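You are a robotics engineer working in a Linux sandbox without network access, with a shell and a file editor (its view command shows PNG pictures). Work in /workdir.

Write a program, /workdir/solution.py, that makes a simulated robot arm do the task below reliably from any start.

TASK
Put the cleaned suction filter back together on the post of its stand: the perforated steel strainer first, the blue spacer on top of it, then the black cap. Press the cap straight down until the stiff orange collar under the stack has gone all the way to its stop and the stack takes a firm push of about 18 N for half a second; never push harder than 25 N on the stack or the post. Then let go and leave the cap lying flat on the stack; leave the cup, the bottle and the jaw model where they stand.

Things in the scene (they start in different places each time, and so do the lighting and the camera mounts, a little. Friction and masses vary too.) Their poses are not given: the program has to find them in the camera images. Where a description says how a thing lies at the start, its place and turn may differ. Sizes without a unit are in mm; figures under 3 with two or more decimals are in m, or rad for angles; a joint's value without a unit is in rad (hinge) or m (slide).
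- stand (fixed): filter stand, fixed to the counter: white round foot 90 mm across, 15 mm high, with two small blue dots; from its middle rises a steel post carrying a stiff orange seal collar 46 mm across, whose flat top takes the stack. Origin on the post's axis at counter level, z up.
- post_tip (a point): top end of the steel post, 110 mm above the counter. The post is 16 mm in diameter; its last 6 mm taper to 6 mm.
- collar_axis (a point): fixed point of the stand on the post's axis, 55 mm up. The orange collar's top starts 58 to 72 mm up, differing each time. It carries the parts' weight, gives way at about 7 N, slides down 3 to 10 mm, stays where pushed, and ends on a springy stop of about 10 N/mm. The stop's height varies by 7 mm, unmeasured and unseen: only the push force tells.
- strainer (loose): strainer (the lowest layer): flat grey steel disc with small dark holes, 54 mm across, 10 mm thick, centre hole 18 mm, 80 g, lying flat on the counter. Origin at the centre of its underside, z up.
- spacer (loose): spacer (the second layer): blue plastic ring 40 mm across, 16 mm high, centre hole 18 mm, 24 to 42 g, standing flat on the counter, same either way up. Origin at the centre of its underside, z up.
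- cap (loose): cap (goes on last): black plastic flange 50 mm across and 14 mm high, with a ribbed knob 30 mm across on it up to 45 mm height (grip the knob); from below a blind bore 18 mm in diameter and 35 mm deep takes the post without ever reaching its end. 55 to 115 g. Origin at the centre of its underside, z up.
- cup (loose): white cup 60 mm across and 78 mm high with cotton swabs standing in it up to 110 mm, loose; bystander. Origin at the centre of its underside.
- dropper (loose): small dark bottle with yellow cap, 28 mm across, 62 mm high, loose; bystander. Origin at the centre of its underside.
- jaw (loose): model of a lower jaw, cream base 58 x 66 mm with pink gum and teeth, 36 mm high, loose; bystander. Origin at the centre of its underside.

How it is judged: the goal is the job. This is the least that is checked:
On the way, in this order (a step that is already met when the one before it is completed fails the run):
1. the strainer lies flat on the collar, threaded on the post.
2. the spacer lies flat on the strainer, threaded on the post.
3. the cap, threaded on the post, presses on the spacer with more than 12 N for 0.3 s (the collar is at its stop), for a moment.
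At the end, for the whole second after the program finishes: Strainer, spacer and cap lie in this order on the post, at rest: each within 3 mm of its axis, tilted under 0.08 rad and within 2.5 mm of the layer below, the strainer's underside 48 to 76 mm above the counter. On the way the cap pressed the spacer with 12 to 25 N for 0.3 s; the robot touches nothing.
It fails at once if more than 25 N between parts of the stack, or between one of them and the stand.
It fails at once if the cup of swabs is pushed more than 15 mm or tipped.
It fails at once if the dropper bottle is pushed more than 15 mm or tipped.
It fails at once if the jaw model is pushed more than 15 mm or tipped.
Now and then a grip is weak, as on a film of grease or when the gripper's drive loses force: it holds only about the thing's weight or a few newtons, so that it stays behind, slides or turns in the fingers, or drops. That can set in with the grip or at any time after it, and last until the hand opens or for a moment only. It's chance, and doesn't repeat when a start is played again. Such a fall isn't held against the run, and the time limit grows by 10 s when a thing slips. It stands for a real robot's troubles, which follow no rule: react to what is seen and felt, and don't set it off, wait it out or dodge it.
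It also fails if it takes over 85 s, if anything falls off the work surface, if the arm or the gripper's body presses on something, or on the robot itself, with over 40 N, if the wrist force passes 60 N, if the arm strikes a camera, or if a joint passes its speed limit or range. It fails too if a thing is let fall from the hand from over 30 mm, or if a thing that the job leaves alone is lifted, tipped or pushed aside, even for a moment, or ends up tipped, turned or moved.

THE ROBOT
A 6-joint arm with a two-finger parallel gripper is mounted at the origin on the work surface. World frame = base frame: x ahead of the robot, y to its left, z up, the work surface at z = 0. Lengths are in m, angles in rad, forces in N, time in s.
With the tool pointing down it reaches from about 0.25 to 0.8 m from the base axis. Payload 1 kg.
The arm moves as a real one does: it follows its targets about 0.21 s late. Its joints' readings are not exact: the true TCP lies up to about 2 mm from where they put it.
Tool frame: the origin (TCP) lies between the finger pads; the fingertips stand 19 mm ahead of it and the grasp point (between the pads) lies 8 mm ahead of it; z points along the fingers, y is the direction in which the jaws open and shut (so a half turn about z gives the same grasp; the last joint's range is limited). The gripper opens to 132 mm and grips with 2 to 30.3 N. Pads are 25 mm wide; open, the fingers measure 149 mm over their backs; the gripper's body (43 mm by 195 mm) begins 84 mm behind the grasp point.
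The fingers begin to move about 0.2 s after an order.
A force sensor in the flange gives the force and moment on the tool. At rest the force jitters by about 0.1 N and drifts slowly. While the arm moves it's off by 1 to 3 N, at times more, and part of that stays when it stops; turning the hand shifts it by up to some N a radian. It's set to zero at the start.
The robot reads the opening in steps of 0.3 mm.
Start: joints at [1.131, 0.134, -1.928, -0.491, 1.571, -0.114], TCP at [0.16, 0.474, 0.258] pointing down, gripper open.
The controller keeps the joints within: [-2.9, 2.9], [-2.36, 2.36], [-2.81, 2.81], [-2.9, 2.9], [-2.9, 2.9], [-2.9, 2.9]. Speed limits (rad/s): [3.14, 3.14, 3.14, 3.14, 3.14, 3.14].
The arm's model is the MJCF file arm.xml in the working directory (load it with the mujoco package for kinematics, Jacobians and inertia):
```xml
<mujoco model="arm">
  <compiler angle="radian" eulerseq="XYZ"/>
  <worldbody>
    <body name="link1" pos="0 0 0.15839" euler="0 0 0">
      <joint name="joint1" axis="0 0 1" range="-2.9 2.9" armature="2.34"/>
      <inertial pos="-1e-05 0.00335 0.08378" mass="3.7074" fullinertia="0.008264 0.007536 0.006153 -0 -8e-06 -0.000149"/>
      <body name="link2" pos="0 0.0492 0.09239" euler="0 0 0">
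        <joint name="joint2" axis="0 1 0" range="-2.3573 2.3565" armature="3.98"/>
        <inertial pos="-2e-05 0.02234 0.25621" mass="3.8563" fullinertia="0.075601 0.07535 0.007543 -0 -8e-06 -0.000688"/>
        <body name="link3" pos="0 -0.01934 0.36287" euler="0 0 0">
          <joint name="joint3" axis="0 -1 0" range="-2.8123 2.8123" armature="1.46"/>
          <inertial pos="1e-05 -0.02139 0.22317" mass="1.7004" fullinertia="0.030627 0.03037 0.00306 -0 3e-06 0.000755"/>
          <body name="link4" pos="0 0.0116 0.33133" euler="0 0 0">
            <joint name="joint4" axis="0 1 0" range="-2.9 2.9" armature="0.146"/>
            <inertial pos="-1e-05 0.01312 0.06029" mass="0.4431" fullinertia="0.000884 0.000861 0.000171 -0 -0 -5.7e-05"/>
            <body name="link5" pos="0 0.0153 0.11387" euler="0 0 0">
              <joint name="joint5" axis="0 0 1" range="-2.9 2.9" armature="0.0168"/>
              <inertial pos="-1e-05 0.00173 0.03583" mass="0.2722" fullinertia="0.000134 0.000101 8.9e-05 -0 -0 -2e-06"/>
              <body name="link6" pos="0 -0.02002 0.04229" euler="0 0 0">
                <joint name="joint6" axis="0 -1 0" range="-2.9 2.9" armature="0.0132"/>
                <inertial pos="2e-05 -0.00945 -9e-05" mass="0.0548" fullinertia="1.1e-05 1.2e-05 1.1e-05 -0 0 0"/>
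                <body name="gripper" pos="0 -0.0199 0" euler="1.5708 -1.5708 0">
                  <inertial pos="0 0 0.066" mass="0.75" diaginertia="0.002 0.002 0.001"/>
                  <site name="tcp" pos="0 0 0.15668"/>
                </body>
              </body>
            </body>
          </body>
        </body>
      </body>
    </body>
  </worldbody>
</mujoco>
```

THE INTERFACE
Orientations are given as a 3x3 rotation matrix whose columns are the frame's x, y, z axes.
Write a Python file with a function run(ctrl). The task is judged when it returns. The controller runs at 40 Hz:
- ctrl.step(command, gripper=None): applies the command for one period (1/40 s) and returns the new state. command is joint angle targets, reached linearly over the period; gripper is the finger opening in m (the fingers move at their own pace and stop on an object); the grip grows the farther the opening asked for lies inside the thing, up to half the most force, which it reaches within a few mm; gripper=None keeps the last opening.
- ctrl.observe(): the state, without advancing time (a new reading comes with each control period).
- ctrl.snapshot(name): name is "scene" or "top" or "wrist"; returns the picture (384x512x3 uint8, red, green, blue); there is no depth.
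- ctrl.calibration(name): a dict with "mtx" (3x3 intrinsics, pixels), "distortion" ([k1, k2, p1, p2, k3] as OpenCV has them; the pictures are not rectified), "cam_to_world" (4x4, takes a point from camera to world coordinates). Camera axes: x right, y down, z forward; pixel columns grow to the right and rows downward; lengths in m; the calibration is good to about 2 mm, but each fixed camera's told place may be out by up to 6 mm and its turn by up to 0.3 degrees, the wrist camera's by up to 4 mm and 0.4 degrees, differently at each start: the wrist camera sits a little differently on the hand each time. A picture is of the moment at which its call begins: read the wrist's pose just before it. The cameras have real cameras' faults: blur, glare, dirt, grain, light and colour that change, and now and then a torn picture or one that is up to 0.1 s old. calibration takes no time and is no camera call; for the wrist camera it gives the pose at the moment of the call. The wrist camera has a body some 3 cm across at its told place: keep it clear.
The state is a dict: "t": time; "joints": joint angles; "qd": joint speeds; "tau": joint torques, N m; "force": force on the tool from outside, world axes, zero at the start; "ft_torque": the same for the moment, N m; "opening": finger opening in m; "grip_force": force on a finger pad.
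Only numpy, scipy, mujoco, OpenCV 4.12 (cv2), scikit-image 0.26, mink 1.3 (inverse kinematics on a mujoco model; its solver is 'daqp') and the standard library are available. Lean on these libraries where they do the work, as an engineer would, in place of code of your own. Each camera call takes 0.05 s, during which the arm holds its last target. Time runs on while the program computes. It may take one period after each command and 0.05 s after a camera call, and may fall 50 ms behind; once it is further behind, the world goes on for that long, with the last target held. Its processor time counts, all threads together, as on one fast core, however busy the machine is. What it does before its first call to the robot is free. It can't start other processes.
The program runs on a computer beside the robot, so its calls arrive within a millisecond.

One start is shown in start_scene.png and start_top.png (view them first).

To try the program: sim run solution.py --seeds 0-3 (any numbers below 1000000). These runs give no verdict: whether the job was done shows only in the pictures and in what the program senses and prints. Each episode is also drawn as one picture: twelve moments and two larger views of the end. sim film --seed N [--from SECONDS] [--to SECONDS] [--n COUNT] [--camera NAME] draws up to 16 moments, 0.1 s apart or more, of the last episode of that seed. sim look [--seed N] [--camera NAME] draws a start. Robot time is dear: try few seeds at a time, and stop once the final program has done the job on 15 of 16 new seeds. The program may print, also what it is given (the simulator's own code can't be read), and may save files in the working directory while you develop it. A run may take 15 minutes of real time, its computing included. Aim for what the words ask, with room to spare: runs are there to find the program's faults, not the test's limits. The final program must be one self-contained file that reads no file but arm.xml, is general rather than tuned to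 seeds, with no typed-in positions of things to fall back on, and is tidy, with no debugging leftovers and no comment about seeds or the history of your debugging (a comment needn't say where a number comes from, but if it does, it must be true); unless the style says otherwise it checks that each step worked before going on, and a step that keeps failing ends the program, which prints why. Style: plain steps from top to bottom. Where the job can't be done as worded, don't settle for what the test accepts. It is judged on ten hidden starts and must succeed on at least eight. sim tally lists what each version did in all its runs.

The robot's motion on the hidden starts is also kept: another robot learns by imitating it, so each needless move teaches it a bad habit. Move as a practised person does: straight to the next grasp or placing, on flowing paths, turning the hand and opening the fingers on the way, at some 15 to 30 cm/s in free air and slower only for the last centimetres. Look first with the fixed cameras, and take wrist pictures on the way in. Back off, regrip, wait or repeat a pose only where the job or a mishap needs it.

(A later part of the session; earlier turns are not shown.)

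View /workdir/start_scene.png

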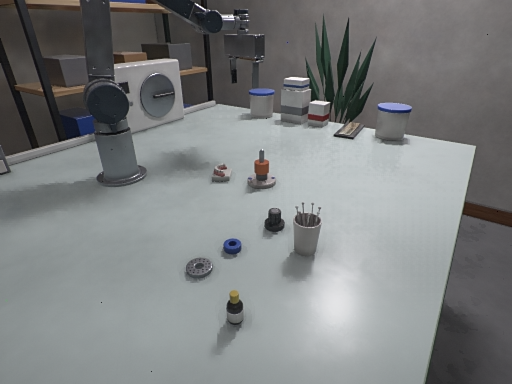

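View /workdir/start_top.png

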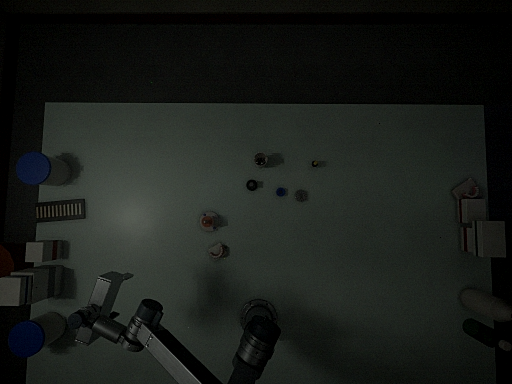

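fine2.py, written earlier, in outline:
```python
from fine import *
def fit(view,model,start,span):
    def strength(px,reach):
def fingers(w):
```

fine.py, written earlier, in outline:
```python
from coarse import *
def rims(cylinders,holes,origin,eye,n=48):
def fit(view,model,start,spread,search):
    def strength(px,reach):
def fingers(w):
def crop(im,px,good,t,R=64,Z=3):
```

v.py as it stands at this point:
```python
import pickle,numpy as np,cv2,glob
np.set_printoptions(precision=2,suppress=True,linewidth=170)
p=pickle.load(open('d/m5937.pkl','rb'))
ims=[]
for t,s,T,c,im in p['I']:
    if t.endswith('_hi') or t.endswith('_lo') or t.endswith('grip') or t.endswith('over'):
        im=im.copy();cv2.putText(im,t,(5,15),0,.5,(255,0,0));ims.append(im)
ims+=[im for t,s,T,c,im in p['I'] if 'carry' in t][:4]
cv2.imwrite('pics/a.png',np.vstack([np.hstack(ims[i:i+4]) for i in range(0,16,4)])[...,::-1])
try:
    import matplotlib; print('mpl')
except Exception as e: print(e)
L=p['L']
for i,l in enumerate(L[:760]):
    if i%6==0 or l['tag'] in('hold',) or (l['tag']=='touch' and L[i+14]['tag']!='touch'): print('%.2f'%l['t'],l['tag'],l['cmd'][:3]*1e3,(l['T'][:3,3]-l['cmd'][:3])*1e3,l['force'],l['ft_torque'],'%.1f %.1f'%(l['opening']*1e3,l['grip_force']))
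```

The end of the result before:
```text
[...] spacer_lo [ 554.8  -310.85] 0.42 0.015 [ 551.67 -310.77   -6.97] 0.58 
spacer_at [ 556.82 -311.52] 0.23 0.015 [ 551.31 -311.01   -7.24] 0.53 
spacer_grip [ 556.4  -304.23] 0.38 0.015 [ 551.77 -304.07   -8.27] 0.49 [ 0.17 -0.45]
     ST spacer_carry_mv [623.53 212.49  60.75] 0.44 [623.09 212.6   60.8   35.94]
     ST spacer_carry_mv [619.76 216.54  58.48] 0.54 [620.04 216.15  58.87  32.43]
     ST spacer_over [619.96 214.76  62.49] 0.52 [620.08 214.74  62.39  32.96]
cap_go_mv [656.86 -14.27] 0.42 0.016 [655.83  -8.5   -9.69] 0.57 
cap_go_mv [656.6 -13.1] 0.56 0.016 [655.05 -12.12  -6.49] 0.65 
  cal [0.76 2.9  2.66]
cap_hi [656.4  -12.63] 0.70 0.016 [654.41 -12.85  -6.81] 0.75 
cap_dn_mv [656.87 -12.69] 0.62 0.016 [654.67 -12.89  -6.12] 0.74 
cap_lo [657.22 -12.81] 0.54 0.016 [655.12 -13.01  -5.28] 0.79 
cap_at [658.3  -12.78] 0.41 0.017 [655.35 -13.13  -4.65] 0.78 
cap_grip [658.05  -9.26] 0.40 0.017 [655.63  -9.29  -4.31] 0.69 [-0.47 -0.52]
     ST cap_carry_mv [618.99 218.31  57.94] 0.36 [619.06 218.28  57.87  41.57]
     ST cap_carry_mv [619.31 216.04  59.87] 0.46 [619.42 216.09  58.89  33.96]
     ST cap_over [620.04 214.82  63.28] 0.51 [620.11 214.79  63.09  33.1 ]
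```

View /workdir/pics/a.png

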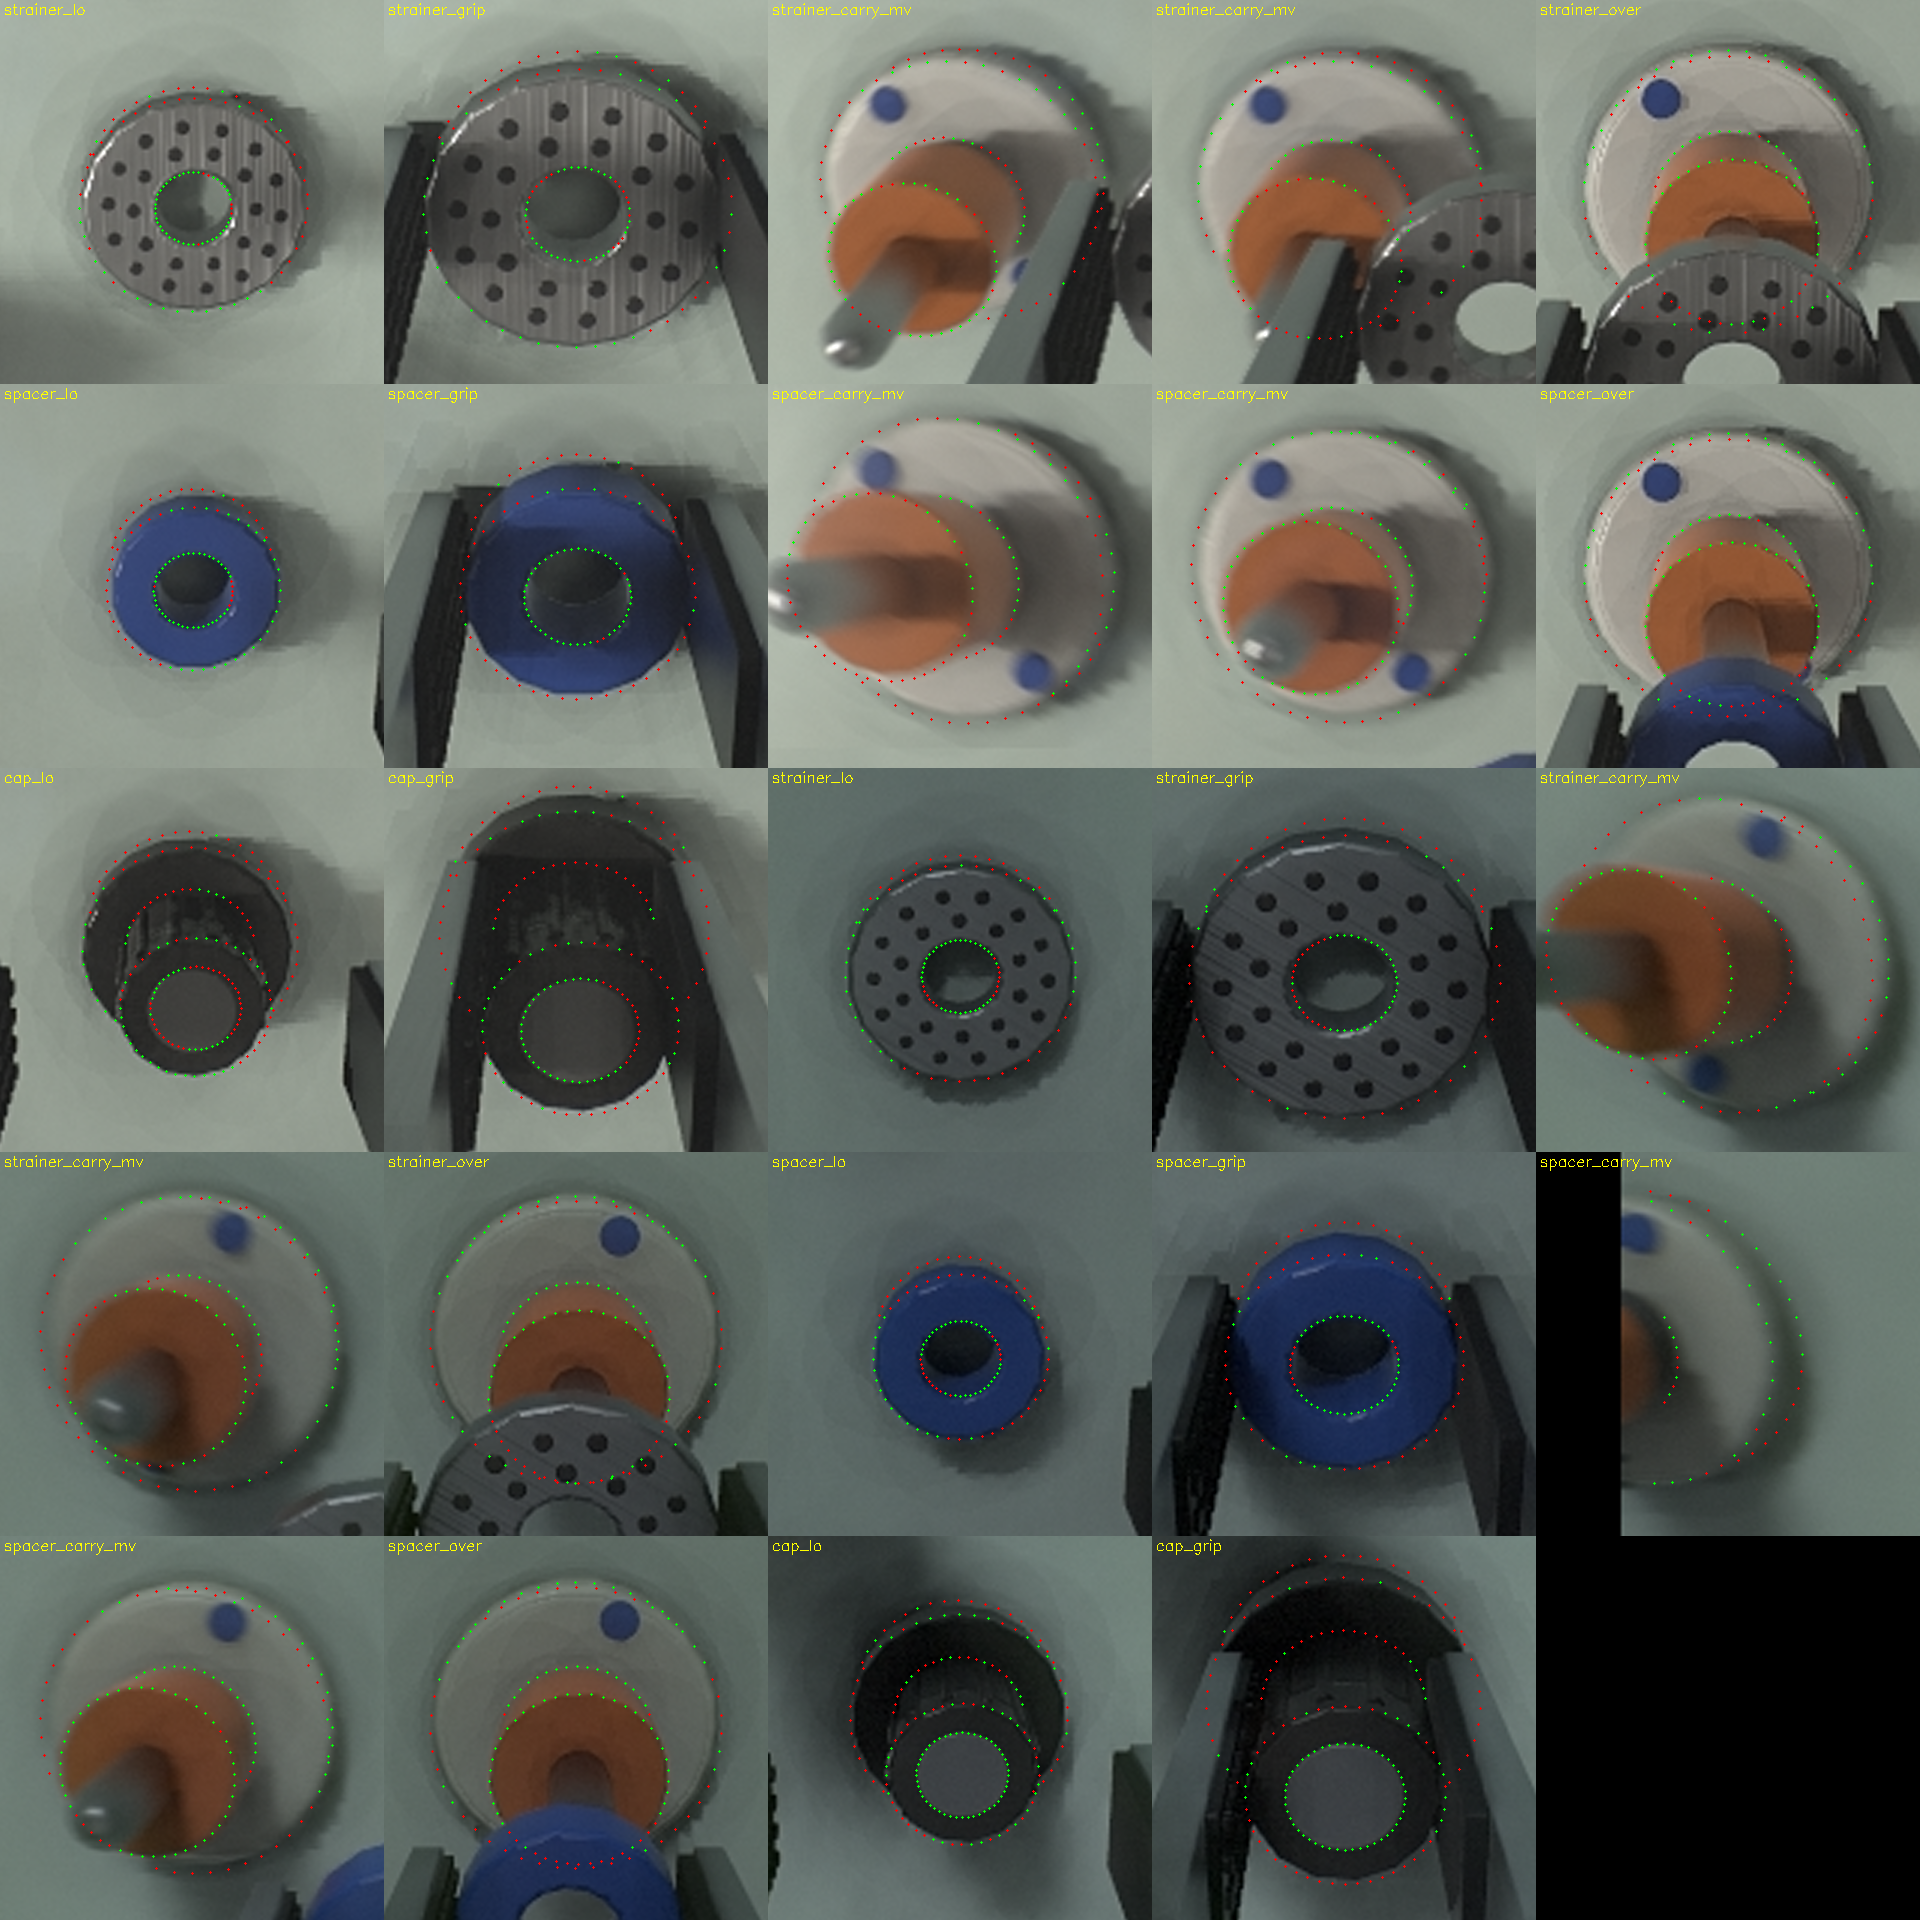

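```bash
cd /workdir; cat > v.py <<'E'
from fine2 import *
import pickle,glob
np.set_printoptions(precision=2,suppress=True,linewidth=170)
def mod(n,q,eye):
    o=np.r_[q[:2],0]
    if n=='cap': return rims([(q[2],q[4],14),(q[3],14,45)],[(q[5],45)],o,eye)
    h=SH[n][0][0][2]; return rims([(q[2],q[4],h)],[(q[3],h)],o,eye)
for dz in (3,4.5):
  print('dz',dz)
  for f in sorted(glob.glob('d/m*.pkl')):
    p=pickle.load(open(f,'rb')); dm=cal(p['wrist'][1][0],p['wrist'][0],131.7)[0]-[0,0,dz*MM]
    for t,s,T,c,im in p['I']:
        v=View(im,c); v.pose[:3,3]+=T[:3,:3]@dm; n=t.split('_')[0]; eye=v.pose[:3,3]
        if t[-2:] in('hi','lo','at'):
            r=fit(v,lambda q:rims(*SH[n],np.r_[q,0],eye),p['o'][n][0],[.012,.012])
            x={'cap':[24.6,14.8,0,9],'spacer':[19.5,9,0],'strainer':[26.4,9,0]}[n]
            r=fit(v,lambda q:mod(n,q,eye),[*r[0],*x],[.001,.001,.6,.6,2,.6][:2+len(x)])
            print(t,r[0][:2]*1e3,r[0][2:],'%.2f'%r[1])
        if t=='spacer_over':
            r=fit(v,lambda q:rims([(44.5,0,15),(23,q[2]/MM-33,q[2]/MM)],[],np.r_[q[:2],0],eye),[*p['o']['stand'][0],.065],[.012,.012,.007])
            r2=fit(v,lambda q:rims([(q[4],0,15),(q[5],q[2]/MM-q[3],q[2]/MM)],[],np.r_[q[:2],0],eye),[*r[0],33,44.5,23],[.001,.001,.004,4,1,.5]); print('   ST',r[0]*1e3,r2[0][:3]*1e3,r2[0][3:],r2[1])
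E
python v.py
```

```text
dz 3
strainer_hi [633.02   3.17] [26.35  9.46 -0.22] 0.68
strainer_lo [633.49   3.41] [26.06  9.39 -0.86] 0.78
strainer_at [633.71   3.41] [26.13 10.   -0.17] 0.57
spacer_hi [503.74 -48.78] [19.06  9.46 -0.16] 0.71
spacer_lo [504.4  -48.93] [19.34  9.46  1.88] 0.72
spacer_at [504.85 -49.02] [19.41  9.18  2.43] 0.70
   ST [588.28 112.75  59.25] [588.98 112.88  60.88] [32.31 43.81 22.75] 0.6287952
cap_hi [ 552.27 -255.73] [24.35 14.76  1.47  8.99] 0.75
cap_lo [ 552.62 -255.84] [24.43 14.66  0.98  9.01] 0.76
cap_at [ 552.75 -255.77] [24.44 14.74  1.07  9.05] 0.72
strainer_hi [508.71  -6.18] [26.52  9.64  0.59] 0.82
strainer_lo [509.31  -6.43] [26.41  9.63  1.81] 0.84
strainer_at [509.89  -6.57] [26.23  9.54  2.39] 0.81
spacer_hi [ 552.98 -310.05] [19.34  9.28  1.9 ] 0.72
spacer_lo [ 553.32 -310.57] [19.27  9.42  1.74] 0.75
spacer_at [ 553.69 -310.79] [19.24  9.34  2.17] 0.74
   ST [620.11 214.77  65.42] [621.63 214.9   69.85] [32.32 43.24 22.43] 0.6470604
cap_hi [655.51 -12.78] [24.31 14.81  3.84  8.96] 0.77
cap_lo [656.12 -12.95] [24.4  14.81  1.11  9.03] 0.80
cap_at [656.26 -13.07] [24.46 14.68  0.91  9.06] 0.82
dz 4.5
strainer_hi [632.59   3.11] [26.46  9.51 -0.39] 0.66
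strainer_lo [632.92   3.33] [26.23  9.45 -0.94] 0.77
strainer_at [632.96   3.36] [26.39 10.05 -0.11] 0.61
spacer_hi [503.3  -48.81] [19.11  9.49 -0.16] 0.69
spacer_lo [503.81 -48.98] [19.48  9.53  1.75] 0.73
spacer_at [504.02 -49.13] [19.57  9.28  2.12] 0.70
   ST [588.23 112.78  60.26] [588.69 112.87  61.5 ] [32.33 44.   22.85] 0.6073165
cap_hi [ 551.81 -255.77] [24.49 14.85  1.34  9.04] 0.75
cap_lo [ 551.94 -255.91] [24.63 14.79  0.71  9.08] 0.75
cap_at [ 551.81 -255.85] [24.67 14.91  0.48  9.15] 0.69
strainer_hi [508.3   -6.21] [26.62  9.67  1.01] 0.81
strainer_lo [508.76  -6.45] [26.6   9.69  1.33] 0.83
strainer_at [509.15  -6.59] [26.48  9.63  2.32] 0.80
spacer_hi [ 553.25 -310.09] [19.53  8.61  3.75] 0.66
spacer_lo [ 552.74 -310.6 ] [19.4   9.49  1.54] 0.76
spacer_at [ 552.87 -310.86] [19.42  9.42  1.82] 0.70
   ST [620.14 214.78  66.99] [621.29 214.88  70.34] [32.54 43.45 22.52] 0.66560984
cap_hi [655.08 -12.81] [24.42 14.91  3.84  9.02] 0.77
cap_lo [655.46 -13.  ] [24.58 14.92  0.82  9.1 ] 0.79
cap_at [655.41 -13.12] [24.74 14.86  0.57  9.16] 0.79
```

```bash
cd /workdir; cat > solution.py <<'E'
"""Reassemble the suction filter: strainer, spacer and cap onto the post, then press the cap.

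The fixed cameras tell roughly where everything stands. The wrist camera refines that on the way
in and watches the part in the hand. Threading and pressing go by the wrist force.
Poses are in m and rad; the sizes in the shape tables are in mm. The steps are in run(), at the end.
"""
from collections import namedtuple

import cv2
import mink
import mujoco
import numpy as np

MM = 1e-3
DT = 1 / 40

FINGERTIP = 19 * MM     # ahead of the TCP
POST_TIP = 110 * MM
CLEAR = 125 * MM        # whatever is this high passes over everything on the counter
COLLAR_TOP = 65 * MM    # middle of the range in which the collar's top starts
SPEED = 0.30            # top speed in free air
PRESS = 18.0            # N
TRIES = 5

# Size, colour, a disc (radius, height) that shows the colour, and circular edges (radius, height).
# The most distinctive things come first, since each one found rules its place out for the rest.
Thing = namedtuple("Thing", "radius height colour patch circles")
THINGS = {
    "stand": Thing(45, 15, "orange", (18, 55), [(45, 15), (23, 65)]),
    "spacer": Thing(20, 16, "blue", (19, 10), [(20, 16), (9, 16)]),
    "dropper": Thing(16, 62, "yellow", (7, 56), []),
    "cap": Thing(25, 45, "black", (22, 12), [(25, 14), (15, 45)]),
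    "jaw": Thing(52, 36, "pink", (28, 22), []),
    "cup": Thing(36, 112, "grey", (28, 78), [(30, 78)]),
    "strainer": Thing(27, 10, "grey", (26, 10), [(27, 10), (9, 10)]),
}

# Width between the pads, fingertip height over the underside, and the outline that the wrist camera
# sees: cylinders (radius, bottom, top) and a circle on the top face (radius, height).
Part = namedtuple("Part", "name width grip_height cylinders circle")
PARTS = [
    Part("strainer", 54 * MM, 3 * MM, [(26.5, 1, 10)], (9.6, 10)),
    Part("spacer", 40 * MM, 3.5 * MM, [(19.5, 1.5, 16)], (9.5, 16)),
    Part("cap", 30 * MM, 17 * MM, [(24.6, 0.7, 14), (14.9, 14, 45)], (9, 45)),
]


class Mishap(Exception):
    """A step went wrong in a way that another try may mend."""


class GiveUp(Exception):
    """The job can't go on."""


# ---------------------------------------------------------------------------------------- motion

def progress(t, duration):
    """Share of a stroke done at time t: smooth ramps, with steady speed between them if it's long."""
    ramp = min(duration / 2, 0.6)

    def covered(s):
        s = np.maximum(s, 0)
        return np.where(s < ramp, (s - ramp / np.pi * np.sin(np.pi * s / ramp)) / 2, s - ramp / 2)

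    return (covered(t) - covered(t - duration + ramp)) / (duration - ramp)


class Arm:
    """Moves the downward-pointing hand in (x, y, z, yaw) by strokes that overlap into one path."""

    def __init__(self, ctrl):
        model = mujoco.MjModel.from_xml_path("arm.xml")
        self.ordered, self.measured = mink.Configuration(model), mink.Configuration(model)
        self.task = mink.FrameTask("tcp", "site", position_cost=1.0, orientation_cost=1.0)
        self.ctrl = ctrl
        self.read()
        self.ordered.update(self.state["joints"])
        self.goal = np.r_[self.tcp, np.arctan2(self.pose[1, 0], self.pose[0, 0])]
        self.opening = self.state["opening"]
        self.strokes = []   # (start, duration, displacement); together they end at self.goal
        self.clock = 0.0

    def read(self):
        self.state = self.ctrl.observe()
        self.measured.update(self.state["joints"])
        self.pose = self.measured.get_transform_frame_to_world("tcp", "site").as_matrix()
        self.tcp = self.pose[:3, 3]
        self.force = np.array(self.state["force"])

    def path(self, times):
        poses = np.tile(self.goal, (len(times), 1))
        for start, duration, delta in self.strokes:
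            poses -= np.outer(1 - progress(np.asarray(times) - start, duration), delta)
        return poses

    def time_left(self):
        return max([start + duration - self.clock for start, duration, _ in self.strokes], default=0.0)

    def move(self, xy=None, z=None, yaw=None, duration=None, delay=0.0, room=None):
        """Add a stroke. Given room(poses), it starts as early as it can without cutting a corner too close."""
        old = self.goal
        self.goal = np.r_[old[:2] if xy is None else xy, old[2] if z is None else z, old[3] if yaw is None else yaw]
        delta = self.goal - old
        if duration is None:
            steady = max(np.linalg.norm(delta[:3]) / SPEED, abs(delta[3]) / 1.5)
            duration = max(steady + min(0.6, 0.3 + steady), 0.4)
        delays = np.arange(delay, max(delay, self.time_left()) + 0.1, 0.1) if room else [delay]
        self.strokes.append((self.clock + delays[-1], duration, delta))
        if room:
            times = self.clock + np.arange(0, self.time_left() + 0.05, 0.05)
            enough = min(20 * MM, room(self.path(times)).min() - MM)
            for delay in delays:
                self.strokes[-1] = (self.clock + delay, duration, delta)
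                if room(self.path(times)).min() >= enough:
                    break

    def brake(self):
        """Drop the planned strokes and run out smoothly."""
        now, soon = self.path([self.clock, self.clock + DT])
        run_out = (soon - now) / DT * 0.1
        self.goal, self.strokes = now + run_out, [(self.clock - 0.2, 0.4, 2 * run_out)]

    def yield_to_contact(self):
        """Take the target back to where the lagging arm is."""
        self.goal, self.strokes = np.r_[self.tcp, self.path([self.clock])[0, 3]], []

    def tick(self):
        self.clock += DT
        self.strokes = [s for s in self.strokes if s[0] + s[1] > self.clock]
        x, y, z, yaw = self.path([self.clock])[0]
        down = mink.SO3.from_z_radians(yaw) @ mink.SO3.from_x_radians(np.pi)
        self.task.set_target(mink.SE3.from_rotation_and_translation(down, np.array([x, y, z])))
        for _ in range(2):
            self.ordered.integrate_inplace(mink.solve_ik(self.ordered, [self.task], 1.0, "daqp", 1e-6), 1.0)
        self.ctrl.step(self.ordered.q, self.opening)
        self.read()

    def run(self, seconds, holding=None):
        """Follow the strokes through free air; stop at a bump or if the part being held is lost."""
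        usual = self.force
        for _ in range(round(seconds / DT)):
            self.tick()
            if np.linalg.norm(self.force - usual) > 9:
                self.yield_to_contact()
                raise Mishap("the hand bumped into something")
            usual = usual + 0.03 * (self.force - usual)
            if holding and not self.holds(holding):
                self.brake()
                raise Mishap("it slipped out of the fingers")

    def holds(self, part):
        return abs(self.state["opening"] - part.width) < 5 * MM


def hand_room(poses, opening, obstacles, load=None):
    """For each hand pose, the gap to the nearest upright cylinder (x, y, radius, height)."""
    x, y, radius, height = np.array(obstacles).T
    dx, dy = x - poses[:, :1], y - poses[:, 1:2]
    cos, sin = np.cos(poses[:, 3:]), np.sin(poses[:, 3:])
    ahead, aside = cos * dx + sin * dy, np.abs(cos * dy - sin * dx)
    over = poses[:, 2:3] - FINGERTIP - height
    # Finger, body and camera as boxes: centre and half size in tool x and y, height over the fingertips.
    boxes = np.array([(0, 13, opening / MM / 2 + 5, 5, 0), (0, 23, 0, 99, 85), (72, 20, 0, 24, 132)]) * MM
    gaps = []
    for cx, hx, cy, hy, bottom in boxes:
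        beside = np.hypot(np.maximum(np.abs(ahead - cx) - hx, 0), np.maximum(np.abs(aside - cy) - hy, 0))
        gaps.append(np.maximum(beside - radius, over + bottom))
    if load:
        beside = np.hypot(dx, dy) - THINGS[load.name].radius * MM
        gaps.append(np.maximum(beside - radius, over - load.grip_height))
    return np.min(gaps, axis=(0, 2))


def best_yaw(place, wanted, room):
    """The hand's turn nearest to the wanted one that leaves room at a place and suits the last joint."""
    yaws = wanted + np.arange(-60, 61) * 0.05
    yaws = yaws[np.abs(yaws - np.arctan2(place[1], place[0])) < 2.4]
    gaps = room(np.c_[np.tile(place, (len(yaws), 1)), yaws])
    best = np.argmax(np.minimum(gaps, 22 * MM) - 4 * MM * np.abs(yaws - wanted))
    return yaws[best], gaps[best]


# ---------------------------------------------------------------------------------------- vision

class View:
    """A picture with the camera's model at the moment it was taken."""

    def __init__(self, calibration, image):
        self.mtx = np.array(calibration["mtx"])
        self.distortion = [float(k) for k in calibration["distortion"]]
        pose = np.array(calibration["cam_to_world"])
        self.axes, self.eye = pose[:3, :3], pose[:3, 3]
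        self.image = image.astype(np.float32)

    def project(self, points):
        """Pixels of world points; points far outside the picture stay outside it."""
        p = (points - self.eye) @ self.axes
        depth = np.maximum(p[..., 2], MM)
        x, y = np.clip(p[..., 0] / depth, -1.1, 1.1), np.clip(p[..., 1] / depth, -0.9, 0.9)
        k1, k2, p1, p2, k3 = self.distortion
        r2 = x * x + y * y
        scale = 1 + r2 * (k1 + r2 * (k2 + r2 * k3)) + 2 * (p1 * y + p2 * x)
        return np.stack([self.mtx[0, 0] * (x * scale + p2 * r2) + self.mtx[0, 2],
                         self.mtx[1, 1] * (y * scale + p1 * r2) + self.mtx[1, 2]], -1)


def sample(image, pixels):
    return cv2.remap(image, pixels.astype(np.float32), None, cv2.INTER_LINEAR, borderMode=cv2.BORDER_REPLICATE)


# The fixed cameras' pictures are searched on this grid over the arm's reach.
CELL = 2.5 * MM
GRID = np.stack(np.meshgrid(np.arange(0.15, 0.82, CELL), np.arange(-0.5, 0.5, CELL), indexing="ij"), -1)


def disc(radius):
    n = int(radius / CELL)
    return (np.hypot(*np.mgrid[-n:n + 1, -n:n + 1]) <= radius / CELL).astype(np.uint8)


def against_counter(image):
    """The picture divided by the counter's colour around each pixel, which takes the lighting out."""
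    small = cv2.resize(image, None, fx=0.25, fy=0.25, interpolation=cv2.INTER_AREA).astype(np.uint8)
    counter = cv2.GaussianBlur(cv2.medianBlur(small, 25).astype(np.float32), (0, 0), 2)
    return (image + 2) / (cv2.resize(counter, image.shape[1::-1]) + 2)


def colour_maps(image):
    """How well each pixel shows each colour, from 0 to 1; grey counts only where it's patterned."""
    def ramp(value, none, full):
        return np.clip((value - none) / (full - none), 0, 1)

    channels = cv2.split(cv2.GaussianBlur(image, (0, 0), 0.7))
    light = sum(channels) / 3
    r, g, b = (c / (light + 0.15) for c in channels)
    pattern = cv2.blur(np.abs(light - cv2.GaussianBlur(light, (0, 0), 1.5)), (3, 3))
    return {
        "blue": ramp(b - np.maximum(r, g), 0.1, 0.35),
        "orange": ramp(r - b, 0.2, 0.5) * ramp(r - g, 0.1, 0.3),
        "yellow": ramp(np.minimum(r, g) - b, 0.15, 0.4) * ramp(r - g, 0.45, 0.3),
        "pink": ramp(r - g, 0.08, 0.22),
        "black": ramp(light, 0.55, 0.3) * ramp(b - r, 0.4, 0.2),
        "grey": ramp(pattern, 0.01, 0.04) * ramp(light, 0.25, 0.45) * ramp(np.abs(r - b), 0.35, 0.2),
    }


def circle_map(flat, radius):
    """How well the edges of a picture laid onto the grid follow a circle about each cell."""
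    gx, gy = cv2.Sobel(flat, -1, 1, 0, scale=1 / 8), cv2.Sobel(flat, -1, 0, 1, scale=1 / 8)
    xx, yy, xy = (cv2.transform(p, np.full((1, 3), 1 / 3)) for p in (gx * gx, gy * gy, gx * gy))
    n = int(radius / CELL) + 2
    y, x = np.mgrid[-n:n + 1, -n:n + 1]
    ring, angle = np.maximum(0, 1 - np.abs(np.hypot(x, y) - radius / CELL)), 2 * np.arctan2(y, x)
    ring /= ring.sum()
    total = xx + yy + 0.02 ** 2
    return (cv2.filter2D((xx - yy) / total, -1, ring * np.cos(angle))
            + cv2.filter2D(2 * xy / total, -1, ring * np.sin(angle)))


def find_things(views, names, known):
    """Places of those named things on which two of the views agree, away from the known things."""
    images = [against_counter(view.image) for view in views]
    colours = [colour_maps(image) for image in images]
    pixels = {}

    def lay_flat(i, image, height):
        if (i, height) not in pixels:
            pixels[i, height] = views[i].project(np.dstack([GRID, np.full(GRID.shape[:2], height * MM)]))
        return sample(image, pixels[i, height])

    def distance(xy):
        return np.hypot(GRID[..., 0] - xy[0], GRID[..., 1] - xy[1])

    def peak(score):
        return GRID.reshape(-1, 2)[score.argmax()]

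    free = distance((0, 0)) > 0.22
    for xy in known:
        free &= distance(xy) > 30 * MM
    places = {}
    for name in names:
        thing, scores = THINGS[name], []
        patch = disc(thing.patch[0] * MM)
        for i, image in enumerate(images):
            score = cv2.filter2D(lay_flat(i, colours[i][thing.colour], thing.patch[1]), -1, patch / patch.sum())
            if thing.circles:
                edges = np.mean([circle_map(lay_flat(i, image, h), r * MM) for r, h in thing.circles], 0)
                score += (0.7 if thing.colour == "grey" else 0.4) * (edges - score)
            scores.append(np.maximum(score, 0))
        # Each peak is widened by the cameras' calibration error before the views are compared.
        ranked = np.sort([cv2.dilate(score, disc(11 * MM)) for score in scores], axis=0)
        agreed = np.sqrt(ranked[-1] * ranked[-2]) * free
        if agreed.max() > (0.28 if thing.circles else 0.12):
            near = distance(peak(agreed)) < 12 * MM
            places[name] = np.average([peak(s * near) for s in scores], 0, [s[near].max() ** 2 for s in scores])
            free &= distance(places[name]) > (thing.radius + 15) * MM
    return places


def outline(cylinders, circles, origin, eye, axes=np.eye(3)):
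    """Points on the rims of a round body, their tangents, and which of them it doesn't hide from the eye."""
    angle = np.linspace(0, 2 * np.pi, 48, endpoint=False)
    cos, sin, zero = np.cos(angle), np.sin(angle), np.zeros_like(angle)
    rims = [(r, z) for r, bottom, top in cylinders for z in (bottom, top)] + circles
    points = np.vstack([np.c_[r * cos, r * sin, zero + z] for r, z in rims])
    tangents = np.tile(np.c_[-sin, cos, zero], (len(rims), 1))
    rays = (eye - origin) @ axes / MM - points
    seen = np.ones(len(points), bool)
    for r, bottom, top in cylinders:
        rise = np.linspace(bottom, top, 6)[:, None] - points[:, 2]
        crossing = points[:, :2] + rise[..., None] * rays[:, :2] / rays[:, 2:]
        seen &= ((rise <= 0) | (np.linalg.norm(crossing, axis=-1) > r)).all(0)
    return origin + points @ axes.T * MM, tangents @ axes.T, seen


def fit_edges(view, model, start, span, hidden=None):
    """Fit model(parameters) -> (points, tangents, seen) to the picture's edges, within start +- span.

    Returns the parameters and the share of the points that then lie on an edge.
    """
    start, span = np.array(start, float), np.array(span, float)
    points, tangents, seen = model(start)
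    pixels = view.project(points)
    seen = seen & (pixels > 3).all(1) & (pixels < np.array(view.image.shape[1::-1]) - 4).all(1)
    if hidden is not None:
        seen &= sample(hidden, pixels[None])[0] == 0
    if seen.sum() < 20:
        return start, 0.0
    pixels, rows = pixels[seen], np.arange(seen.sum())
    along = view.project(points[seen] + 0.1 * MM * tangents[seen]) - pixels
    normals = along[:, ::-1] * [1, -1] / np.linalg.norm(along, axis=1, keepdims=True)
    image = cv2.GaussianBlur(view.image, (0, 0), 0.8)

    def pixels_at(u):
        return view.project(model(start + u * span)[0][seen])

    def contrast(centres, reach):
        offsets = np.arange(-reach - 0.5, reach + 0.6, 0.5)
        profile = sample(image, centres[:, None] + offsets[:, None] * normals[:, None])
        change = np.linalg.norm(profile[:, 2:] - profile[:, :-2], axis=-1)
        return offsets[1:-1], change / (profile.mean((1, 2))[:, None] + 12)

    # Search the whole range in steps of a pixel or so; u is the parameters' change in units of span.
    jac = np.stack([((pixels_at(u) - pixels) * normals).sum(1) / 0.01 for u in 0.01 * np.eye(len(span))], 1)
    reach = int(np.abs(jac).sum(1).max() + 1)
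    _, edge = contrast(pixels, reach)
    edge /= edge + 0.08
    steps = [np.linspace(-1, 1, 2 * int(most / 1.3) + 3) for most in np.abs(jac).max(0)]
    trials = np.stack(np.meshgrid(*steps), -1).reshape(-1, len(span))
    u = trials[edge[rows, np.rint(2 * (trials @ jac.T + reach)).astype(int)].mean(1).argmax()]

    # Refine by robust least squares on the nearest edges.
    for reach in (3, 2):
        offsets, edge = contrast(pixels_at(u), reach)
        k = np.clip(edge.argmax(1), 1, len(offsets) - 2)
        before, top, after = edge[rows, k - 1], edge[rows, k], edge[rows, k + 1]
        miss = offsets[k] + 0.25 * np.clip((after - before) / np.maximum(2 * top - before - after, 1e-6), -1, 1)
        trust = (top >= before) * (top >= after) * top ** 2 / (top ** 2 + 0.06 ** 2)
        step = np.zeros(len(u))
        for _ in range(4):
            weighted = jac.T * trust / (1 + (2 * (miss - jac @ step) / reach) ** 2)
            step = np.linalg.solve(weighted @ jac + np.eye(len(u)), weighted @ miss - u)
        u = u + step
    return start + u * span, np.mean(trust * (np.abs(miss - jac @ step) < 1))


# ----------------------------------------------------------------------------------------- steps

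class Job:
    """The steps of the job, and what has been learnt about the scene so far."""

    def __init__(self, ctrl):
        self.ctrl = ctrl
        self.arm = Arm(ctrl)
        self.mount_error = np.zeros(3)  # of the wrist camera, in the tool frame
        self.places = {}                # xy of the things that stand on the counter
        self.stack_top = COLLAR_TOP     # height on which the next part will lie
        self.post_yaw = None            # the hand comes to the post with the same turn every time
        self.held = None                # centre of the held part's underside, in the tool frame
        self.no_load = None             # force reading with the held part hanging free

    # Looking

    def fixed_views(self):
        return [View(self.ctrl.calibration(name), self.ctrl.snapshot(name)) for name in ("scene", "top")]

    def wrist_view(self):
        self.arm.read()
        view = View(self.ctrl.calibration("wrist"), self.ctrl.snapshot("wrist"))
        view.eye = view.eye + self.arm.pose[:3, :3] @ self.mount_error
        return view

    def from_tool(self, points):
        return self.arm.tcp + points @ self.arm.pose[:3, :3].T

    def hand_mask(self, view, load=None):
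        """The pixels that the fingers, the gripper's body and a held part cover."""
        half = self.arm.state["opening"] / MM / 2
        finger = np.array([(x, y, z) for x in (-14, 14) for y in (half - 1, half + 10) for z in (19, -70)]) * MM
        bodies = [self.from_tool(finger), self.from_tool(finger * [1, -1, 1])]
        if load:
            padded = [(r + 2, bottom, top) for r, bottom, top in load.cylinders]
            bodies.append(outline(padded, [], self.from_tool(self.held), view.eye)[0])
        mask = np.zeros(view.image.shape[:2], np.uint8)
        mask[345:] = 255
        for body in bodies:
            cv2.fillConvexPoly(mask, cv2.convexHull(view.project(body).astype(np.int32)), 255)
        return mask

    def survey(self):
        """Find everything with the fixed cameras."""
        for _ in range(TRIES):
            self.places = find_things(self.fixed_views(), THINGS, [])
            if len(self.places) == len(THINGS):
                return
        raise GiveUp(f"the fixed cameras don't show: {', '.join(THINGS.keys() - self.places.keys())}")

    def calibrate_wrist_camera(self):
        """Find how the camera sits on the hand from the tip and back edges of the open pads."""
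        half = self.arm.state["opening"] / MM / 2
        edges = [((-12.5, y, 12.5), (-12.5, y, -29.5)) for y in (-half, half)]
        edges += [((-11, y, 14.5), (10, y, 14.5)) for y in (-half, half)]
        points = np.vstack([np.linspace(a, b, 20) for a, b in edges]) * MM
        tangents = np.repeat([np.subtract(b, a) for a, b in edges], 20, axis=0) / 20

        def pads(error):
            return self.from_tool(points - error), tangents @ self.arm.pose[:3, :3].T, np.ones(len(points), bool)

        for _ in range(TRIES):
            error, match = fit_edges(self.wrist_view(), pads, np.zeros(3), np.full(3, 6 * MM))
            if match > 0.75:
                self.mount_error = error
                return
        raise GiveUp("the wrist camera doesn't show the fingers")

    def see_part(self, part, place, span):
        """Where an upright part lies near a place (x, y, z), or None if the wrist camera doesn't show it there."""
        view = self.wrist_view()
        place, match = fit_edges(view, lambda p: outline(part.cylinders, [part.circle], p, view.eye),
                                 place, np.array(span) * MM, self.hand_mask(view))
        return place if match > 0.4 else None

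    def see_stand(self, load):
        """The post's axis and the bare collar's top as (x, y, z), or None."""
        view = self.wrist_view()

        def stand(p):
            top = p[2] / MM
            return outline([(44, 0, 15), (22.7, top - 32, top)], [], np.r_[p[:2], 0], view.eye)

        place, match = fit_edges(view, stand, np.r_[self.places["stand"], COLLAR_TOP],
                                 np.array([12, 12, 7]) * MM, self.hand_mask(view, load))
        return place if match > 0.35 else None

    def check_grip(self, part):
        """Follow a part that has slid down in the fingers; one that has turned in them is a mishap."""
        pivot = np.array([0, 0, part.grip_height + 4 * MM])
        for _ in range(3):
            view = self.wrist_view()

            def slipped(p):
                turn = mink.SO3.from_y_radians(p[1]).as_matrix()
                origin = self.from_tool(self.held + [0, 0, p[0]] - pivot + turn @ pivot)
                axes = self.arm.pose[:3, :3] @ turn @ np.diag([1, -1, -1])
                return outline(part.cylinders, [part.circle], origin, view.eye, axes)

            (slide, tilt), match = fit_edges(view, slipped, [0, 0], [14 * MM, 0.2], self.hand_mask(view))
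            if match > 0.35 and abs(tilt) < 0.1:
                if abs(slide) > MM:
                    self.held[2] += slide
                    self.arm.move(z=CLEAR + self.held[2])
                return
            self.arm.run(0.05, part)
        self.arm.brake()
        raise Mishap("it turned in the fingers")

    def is_on_stack(self, part):
        """Whether the wrist camera shows the part lying on the stack, around the post."""
        expected = np.r_[self.places["stand"], self.stack_top]
        for _ in range(3):
            seen = self.see_part(part, expected, (3, 3, 4))
            if seen is not None and np.linalg.norm((seen - expected)[:2]) < 4 * MM:
                return True
            self.arm.run(0.1)
        return False

    # Moving

    def room(self, part, opening, load=None):
        """The function that gives the hand's gap to everything but the part it's after."""
        things = [(*xy, THINGS[name].radius * MM, THINGS[name].height * MM)
                  for name, xy in self.places.items() if name != part.name]
        things += [(*self.places["stand"], 27 * MM, self.stack_top), (*self.places["stand"], 8 * MM, POST_TIP)]
        return lambda poses: hand_room(poses, opening, things, load)

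    def reach_for(self, part):
        """Swing over and down to the part, correcting the aim by wrist pictures on the way."""
        arm, z = self.arm, FINGERTIP + part.grip_height
        opening = part.width + 24 * MM
        room = self.room(part, opening)
        wanted = arm.goal[3] if self.post_yaw is None else self.post_yaw
        yaw, gap = best_yaw(np.r_[self.places[part.name], z], wanted, room)
        if gap < 3 * MM:
            raise GiveUp(f"there is no room for the fingers around the {part.name}")
        arm.move(self.places[part.name], min(arm.goal[2], CLEAR + FINGERTIP), yaw, room=self.room(part, arm.opening))
        arm.run(arm.time_left() - 0.6)
        arm.opening = opening
        arm.move(z=z, duration=1.3, room=room)
        arm.run(arm.time_left() - 0.8)

        previous = None
        for _ in range(TRIES):
            seen = self.see_part(part, np.r_[self.places[part.name], 0], (14, 14, 2))
            if seen is not None:
                self.places[part.name] = seen[:2]
                arm.move(seen[:2], duration=0.4)
                if previous is not None and np.linalg.norm((seen - previous)[:2]) < 2 * MM:
                    break
                previous = seen
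            arm.run(0.2 if seen is not None else 0.05)
        if previous is None:
            arm.brake()
            raise Mishap("the wrist camera doesn't show it where it should lie")
        arm.run(arm.time_left())

    def grasp(self, part):
        """Close the fingers, and see where the part sits between them while it still lies on the counter."""
        arm = self.arm
        arm.opening = part.width - 10 * MM
        arm.run(0.3)
        for _ in range(20):
            arm.tick()
            if arm.holds(part) and arm.state["grip_force"] > 12:
                break
        else:
            raise Mishap("the grip is weak" if arm.holds(part) else "the fingers didn't close on it")
        for _ in range(3):
            arm.run(0.1, part)
            seen = self.see_part(part, np.r_[arm.tcp[:2], 0], (6, 6, 0.3))
            if seen is not None:
                self.held = (np.r_[seen[:2], 0] - arm.tcp) @ arm.pose[:3, :3]
                return
        raise Mishap("it sits askew in the fingers")

    def over_post(self):
        """The hand's xy that puts the held part on the post's axis."""
        cos, sin = np.cos(self.post_yaw), np.sin(self.post_yaw)
        return self.places["stand"] - np.array([[cos, sin], [sin, -cos]]) @ self.held[:2]

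    def carry_to_post(self, part):
        """Lift the part in an arc to just over the post's tip, with an eye on the grip."""
        arm = self.arm
        if self.post_yaw is None:
            place = np.r_[self.places["stand"], self.stack_top + FINGERTIP - 15 * MM]
            others = [(*self.places[n], THINGS[n].radius * MM, THINGS[n].height * MM) for n in ("cup", "dropper")]
            self.post_yaw, _ = best_yaw(place, arm.goal[3], lambda p: hand_room(p, part.width + 20 * MM, others))
        arm.move(z=CLEAR + self.held[2])
        arm.move(self.over_post(), yaw=self.post_yaw, delay=0.25, room=self.room(part, part.width, part))
        arm.run(arm.time_left() - 0.55, part)
        self.check_grip(part)
        if part is PARTS[0]:
            self.home_in_on_post(part)
        else:
            arm.run(arm.time_left() - 0.05, part)
        self.check_grip(part)

    def home_in_on_post(self, part):
        """Refine the post's place and the collar's height until two wrist pictures agree."""
        arm, previous = self.arm, None
        arm.run(arm.time_left() - 0.25, part)
        for _ in range(2 * TRIES):
            seen = self.see_stand(part)
            if seen is not None:
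                self.places["stand"], self.stack_top = seen[:2], seen[2]
                arm.move(self.over_post(), duration=0.35)
                if previous is not None and np.linalg.norm((seen - previous)[:2]) < 1.5 * MM:
                    return
                previous = seen
            arm.run(0.25, part)
        raise Mishap("the wrist camera doesn't show the stand")

    def thread(self, part):
        """Lower the part over the post, giving way to side forces, until it lies on the stack."""
        arm = self.arm
        doubt = (5 if part is PARTS[0] else 3) * MM     # in the stack's height
        self.no_load, speed, touching = arm.force, 0.0, 0
        for _ in range(round(7 / DT)):
            force = arm.force - self.no_load
            height, aim = arm.tcp[2] - self.held[2], arm.goal[2] - self.held[2]
            if height > POST_TIP + 3 * MM and np.linalg.norm(force) < 3.5:
                self.no_load, force = self.no_load + 0.2 * force, np.zeros(3)
            touching = touching + 1 if force[2] > 2.5 else 0
            landed = height < self.stack_top + doubt

            if not arm.holds(part):
                arm.yield_to_contact()
                raise Mishap("it slipped out of the fingers at the post")
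            if landed and touching >= 3:
                self.stack_top = height
                return
            if height < self.stack_top - doubt - 3 * MM:
                return      # the fingers are sliding down past a part that has landed
            if touching * DT > 1.2 or np.linalg.norm(force) > 16:
                break

            if touching == 1:
                arm.goal[2] = max(arm.goal[2], arm.tcp[2] - 0.5 * MM)
            if touching:
                speed = 0.7 * MM * ((3.5 if landed else 7) - force[2])
            else:
                over_tip = 22 * MM + 4 * max(aim - POST_TIP - 4 * MM, 0)
                over_stack = 10 * MM + 5 * max(aim - self.stack_top - doubt, 0)
                speed = min(speed + 0.3 * DT, over_stack, over_tip if aim > POST_TIP - 8 * MM else 70 * MM)
            side = np.linalg.norm(force[:2])
            if side > 1.5:
                arm.goal[:2] += force[:2] / side * min(side - 1.5, 5) * MM * DT
            arm.goal[2] -= speed * DT
            arm.tick()
        arm.yield_to_contact()
        raise Mishap("it jammed on the post")

    def press(self):
        """Push the collar down to its stop, hold the firm push there, and ease off."""
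        arm, firm = self.arm, []
        for _ in range(round(10 / DT)):
            push = arm.force[2] - self.no_load[2]
            firm = firm + [arm.tcp[2]] if abs(push - PRESS) < 1.5 else []
            if len(firm) * DT >= 0.6 and np.ptp(firm[-round(0.5 / DT):]) < 0.4 * MM:
                break
            arm.goal[2] -= min(0.65 * (PRESS - push), 8) * MM * DT
            arm.tick()
        else:
            arm.yield_to_contact()
            raise Mishap("the stack didn't take a steady push")
        # If the knob slid in the fingers, the fingertips have come down onto the flange.
        self.stack_top = arm.tcp[2] - min(self.held[2], FINGERTIP + PARTS[-1].grip_height)
        arm.move(z=arm.tcp[2] + 0.5 * MM, duration=0.3)
        arm.run(0.2)

    def release(self, part):
        """Open the fingers clear of the part."""
        arm = self.arm
        arm.opening = part.width + 20 * MM
        for _ in range(round(1.5 / DT)):
            arm.tick()
            if arm.state["opening"] > part.width + 10 * MM:
                return
        raise GiveUp("the fingers don't open")

    def withdraw(self):
        """Start the hand upward, clear of the post and the stack."""
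        self.arm.move(z=max(CLEAR, self.stack_top + 15 * MM) + FINGERTIP)

    # Mending a mishap

    def put_back(self, part):
        """Set a badly held part down where it came from, so that it lies flat again."""
        arm, room = self.arm, self.room(part, part.width, part)
        xy = self.places[part.name]
        if np.linalg.norm(arm.goal[:2] - xy) > 10 * MM:
            yaw, _ = best_yaw(np.r_[xy, FINGERTIP + part.grip_height], arm.goal[3],
                              self.room(part, part.width + 24 * MM))
            arm.move(z=CLEAR + self.held[2] + 15 * MM)
            arm.move(xy, yaw=yaw, delay=arm.time_left() - 0.1)
        if arm.goal[2] > FINGERTIP + part.grip_height + 30 * MM:
            arm.move(z=FINGERTIP + part.grip_height + 30 * MM, delay=max(arm.time_left() - 0.3, 0), room=room)
        while arm.time_left() > 0 and arm.holds(part):
            arm.tick()
        arm.brake()
        free = arm.force[2]
        while arm.holds(part) and arm.force[2] - free < 4 and arm.goal[2] > FINGERTIP + part.grip_height:
            arm.goal[2] -= 25 * MM * DT
            arm.tick()
        if arm.force[2] - free >= 4:
            arm.yield_to_contact()

    def find_again(self, part):
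        """Look for a part that left the hand: where it lay before, else anywhere within reach."""
        arm = self.arm
        if np.linalg.norm(arm.goal[:2] - self.places[part.name]) < 40 * MM:
            seen = self.see_part(part, np.r_[self.places[part.name], 0], (10, 10, 2))
            if seen is not None:
                self.places[part.name] = seen[:2]
                return
        others = [xy for name, xy in self.places.items() if name != part.name]
        for height in (0.18, 0.26, 0.32):
            arm.move(z=height)
            arm.run(arm.time_left() + 0.2)
            found = find_things(self.fixed_views() + [self.wrist_view()], [part.name], others)
            if found:
                self.places.update(found)
                return
        raise GiveUp(f"the {part.name} is nowhere to be seen")

    def recover(self, part):
        """Empty the hand and find the part. Returns True if it lies on the stack after all."""
        arm = self.arm
        if arm.holds(part) and arm.opening < part.width:
            self.put_back(part)
        self.release(part)
        if np.linalg.norm(arm.tcp[:2] - self.places["stand"]) < 25 * MM and self.is_on_stack(part):
            return True
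        self.find_again(part)
        return False

    def regrip_on_stack(self, part):
        """Take hold of a part that has dropped into place."""
        arm = self.arm
        arm.move(self.places["stand"], self.stack_top + FINGERTIP + part.grip_height, duration=0.8)
        arm.run(arm.time_left() + 0.3)
        self.no_load = arm.force
        arm.opening = part.width - 10 * MM
        for _ in range(round(0.6 / DT)):
            arm.tick()
        if not arm.holds(part):
            raise Mishap("the fingers didn't close on it")


def stack_part(job, part):
    """Bring one part onto the stack, trying again after a mishap."""
    on_stack = False
    for _ in range(TRIES):
        try:
            if not on_stack:
                job.reach_for(part)
                job.grasp(part)
                job.carry_to_post(part)
                job.thread(part)
            if part.name == "cap":
                if on_stack:
                    job.regrip_on_stack(part)
                job.press()
            job.release(part)
            if not job.is_on_stack(part):
                raise Mishap("it isn't seen on the stack")
        except Mishap as mishap:
            print(f"{part.name}: {mishap}")
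            on_stack = job.recover(part)
            continue
        print(f"{part.name}: on the post, {job.stack_top / MM:.0f} mm up")
        del job.places[part.name]
        job.stack_top += THINGS[part.name].height * MM
        return
    raise GiveUp(f"the {part.name} isn't in place after {TRIES} tries")


def run(ctrl):
    cv2.setNumThreads(1)
    job = Job(ctrl)
    try:
        job.survey()
        job.calibrate_wrist_camera()
        for part in PARTS:
            stack_part(job, part)
            job.withdraw()
        job.arm.run(job.arm.time_left() + 0.2)
        print("The filter is assembled and pressed home.")
    except (GiveUp, Mishap) as reason:
        print(f"Stopped: {reason}")
E
cat > rec.py <<'E'

# ---- development recorder
import pickle as _pk, sys as _sys, traceback as _tb
_run=run; _fit=fit_edges; _R={'L':[],'F':[],'V':[]}; _J=[]
_tick=Arm.tick
def _phase():
    f=_sys._getframe(2); n=[]
    while f: n.append(f.f_code.co_name); f=f.f_back
    return '/'.join(x for x in n[::-1] if hasattr(Job,x) and x[0]!='_')
def _t(self):
    _tick(self); _R['L'].append(dict(self.state,tcp=self.tcp.copy(),cmd=self.path([self.clock])[0],ph=_phase(),g=self.opening))
Arm.tick=_t
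def fit_edges(view,model,start,span,hidden=None):
    p,m=_fit(view,model,start,span,hidden); P,T,s=model(p); a=_J[0].arm
    _R['F'].append(dict(t=a.state['t'],ph=_phase(),im=view.image.astype(np.uint8),px=view.project(P[s]),p=p,m=m,start=np.array(start),eye=view.eye,axes=view.axes,pose=a.pose.copy(),hidden=hidden))
    return p,m
_ft=find_things
def find_things(views,names,known):
    r=_ft(views,names,known); _R['V'].append(([dict(v.__dict__) for v in views],list(names),known,dict(r))); return r
_init=Job.__init__
def _i(self,c): _J.append(self); _init(self,c)
Job.__init__=_i
def run(ctrl):
    try: _run(ctrl)
    except Exception: print(_tb.format_exc())
    finally:
        k='%05d'%(int(ctrl.calibration('top')['cam_to_world'][0][3]*1e7)%100000); print('LOG',k)
        _pk.dump(_R,open(f'd/r{k}.pkl','wb'))
E
cat > show.py <<'E'
import pickle,sys,numpy as np,itertools
from fine import crop,sheet
np.set_printoptions(precision=1,suppress=True,linewidth=170)
R=pickle.load(open(f'd/r{sys.argv[1]}.pkl','rb'))
if len(sys.argv)>2:
    a,b=float(sys.argv[2]),float(sys.argv[3]); k=int(sys.argv[4]) if len(sys.argv)>4 else 2
    for l in [l for l in R['L'] if a<=l['t']<=b][::k]: print('%.2f'%l['t'],l['ph'],l['tcp']*1e3,(l['cmd'][:3]-l['tcp'])*1e3,l['force'],'%.1f %.1f'%(l['opening']*1e3,l['grip_force']))
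else:
    for ph,g in itertools.groupby(R['L'],lambda l:l['ph']):
        g=list(g); F=np.array([l['force'] for l in g]); print('%.2f-%.2f'%(g[0]['t'],g[-1]['t']),ph,g[-1]['tcp']*1e3,'yaw %.2f'%g[-1]['cmd'][3],'F',F.min(0),F.max(0))
    for f in R['F']: print('%.2f'%f['t'],f['ph'],f['p']*1e3,'%.2f'%f['m'],'d',(f['p']-f['start'])*1e3)
    sheet([crop(f['im'],f['px'],[1]*len(f['px']),'%.1f %s %.2f'%(f['t'],f['ph'].split('/')[0],f['m']),70,2) for f in R['F'][1:]],'pics/a.png',7)
E
cat solution.py rec.py > dev.py; sim run dev.py --seeds 1-2
```

```text
seed 1: ran (29.09 s, 0.39 s of it while the program computed)
  peaks (forces smoothed over 0.04 s; joint_speed as a share of its limit): {'wrist_N': 19.11, 'joint_speed': 0.24}
  printed:
    strainer: on the post, 67 mm up
    spacer: on the post, 76 mm up
    cap: on the post, 85 mm up
    The filter is assembled and pressed home.
    LOG 52836
seed 2: ran (39.22 s, 0.39 s of it while the program computed)
  peaks (forces smoothed over 0.04 s; joint_speed as a share of its limit): {'wrist_N': 17.89, 'joint_speed': 0.24}
  printed:
    strainer: on the post, 64 mm up
    spacer: on the post, 69 mm up
    cap: it jammed on the post
    cap: on the post, 80 mm up
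    The filter is assembled and pressed home.
    LOG 67130
seed 1 drawn, picture: /workdir/pics/film_12_1.png
seed 2 drawn, picture: /workdir/pics/film_12_2.png
2 run
```

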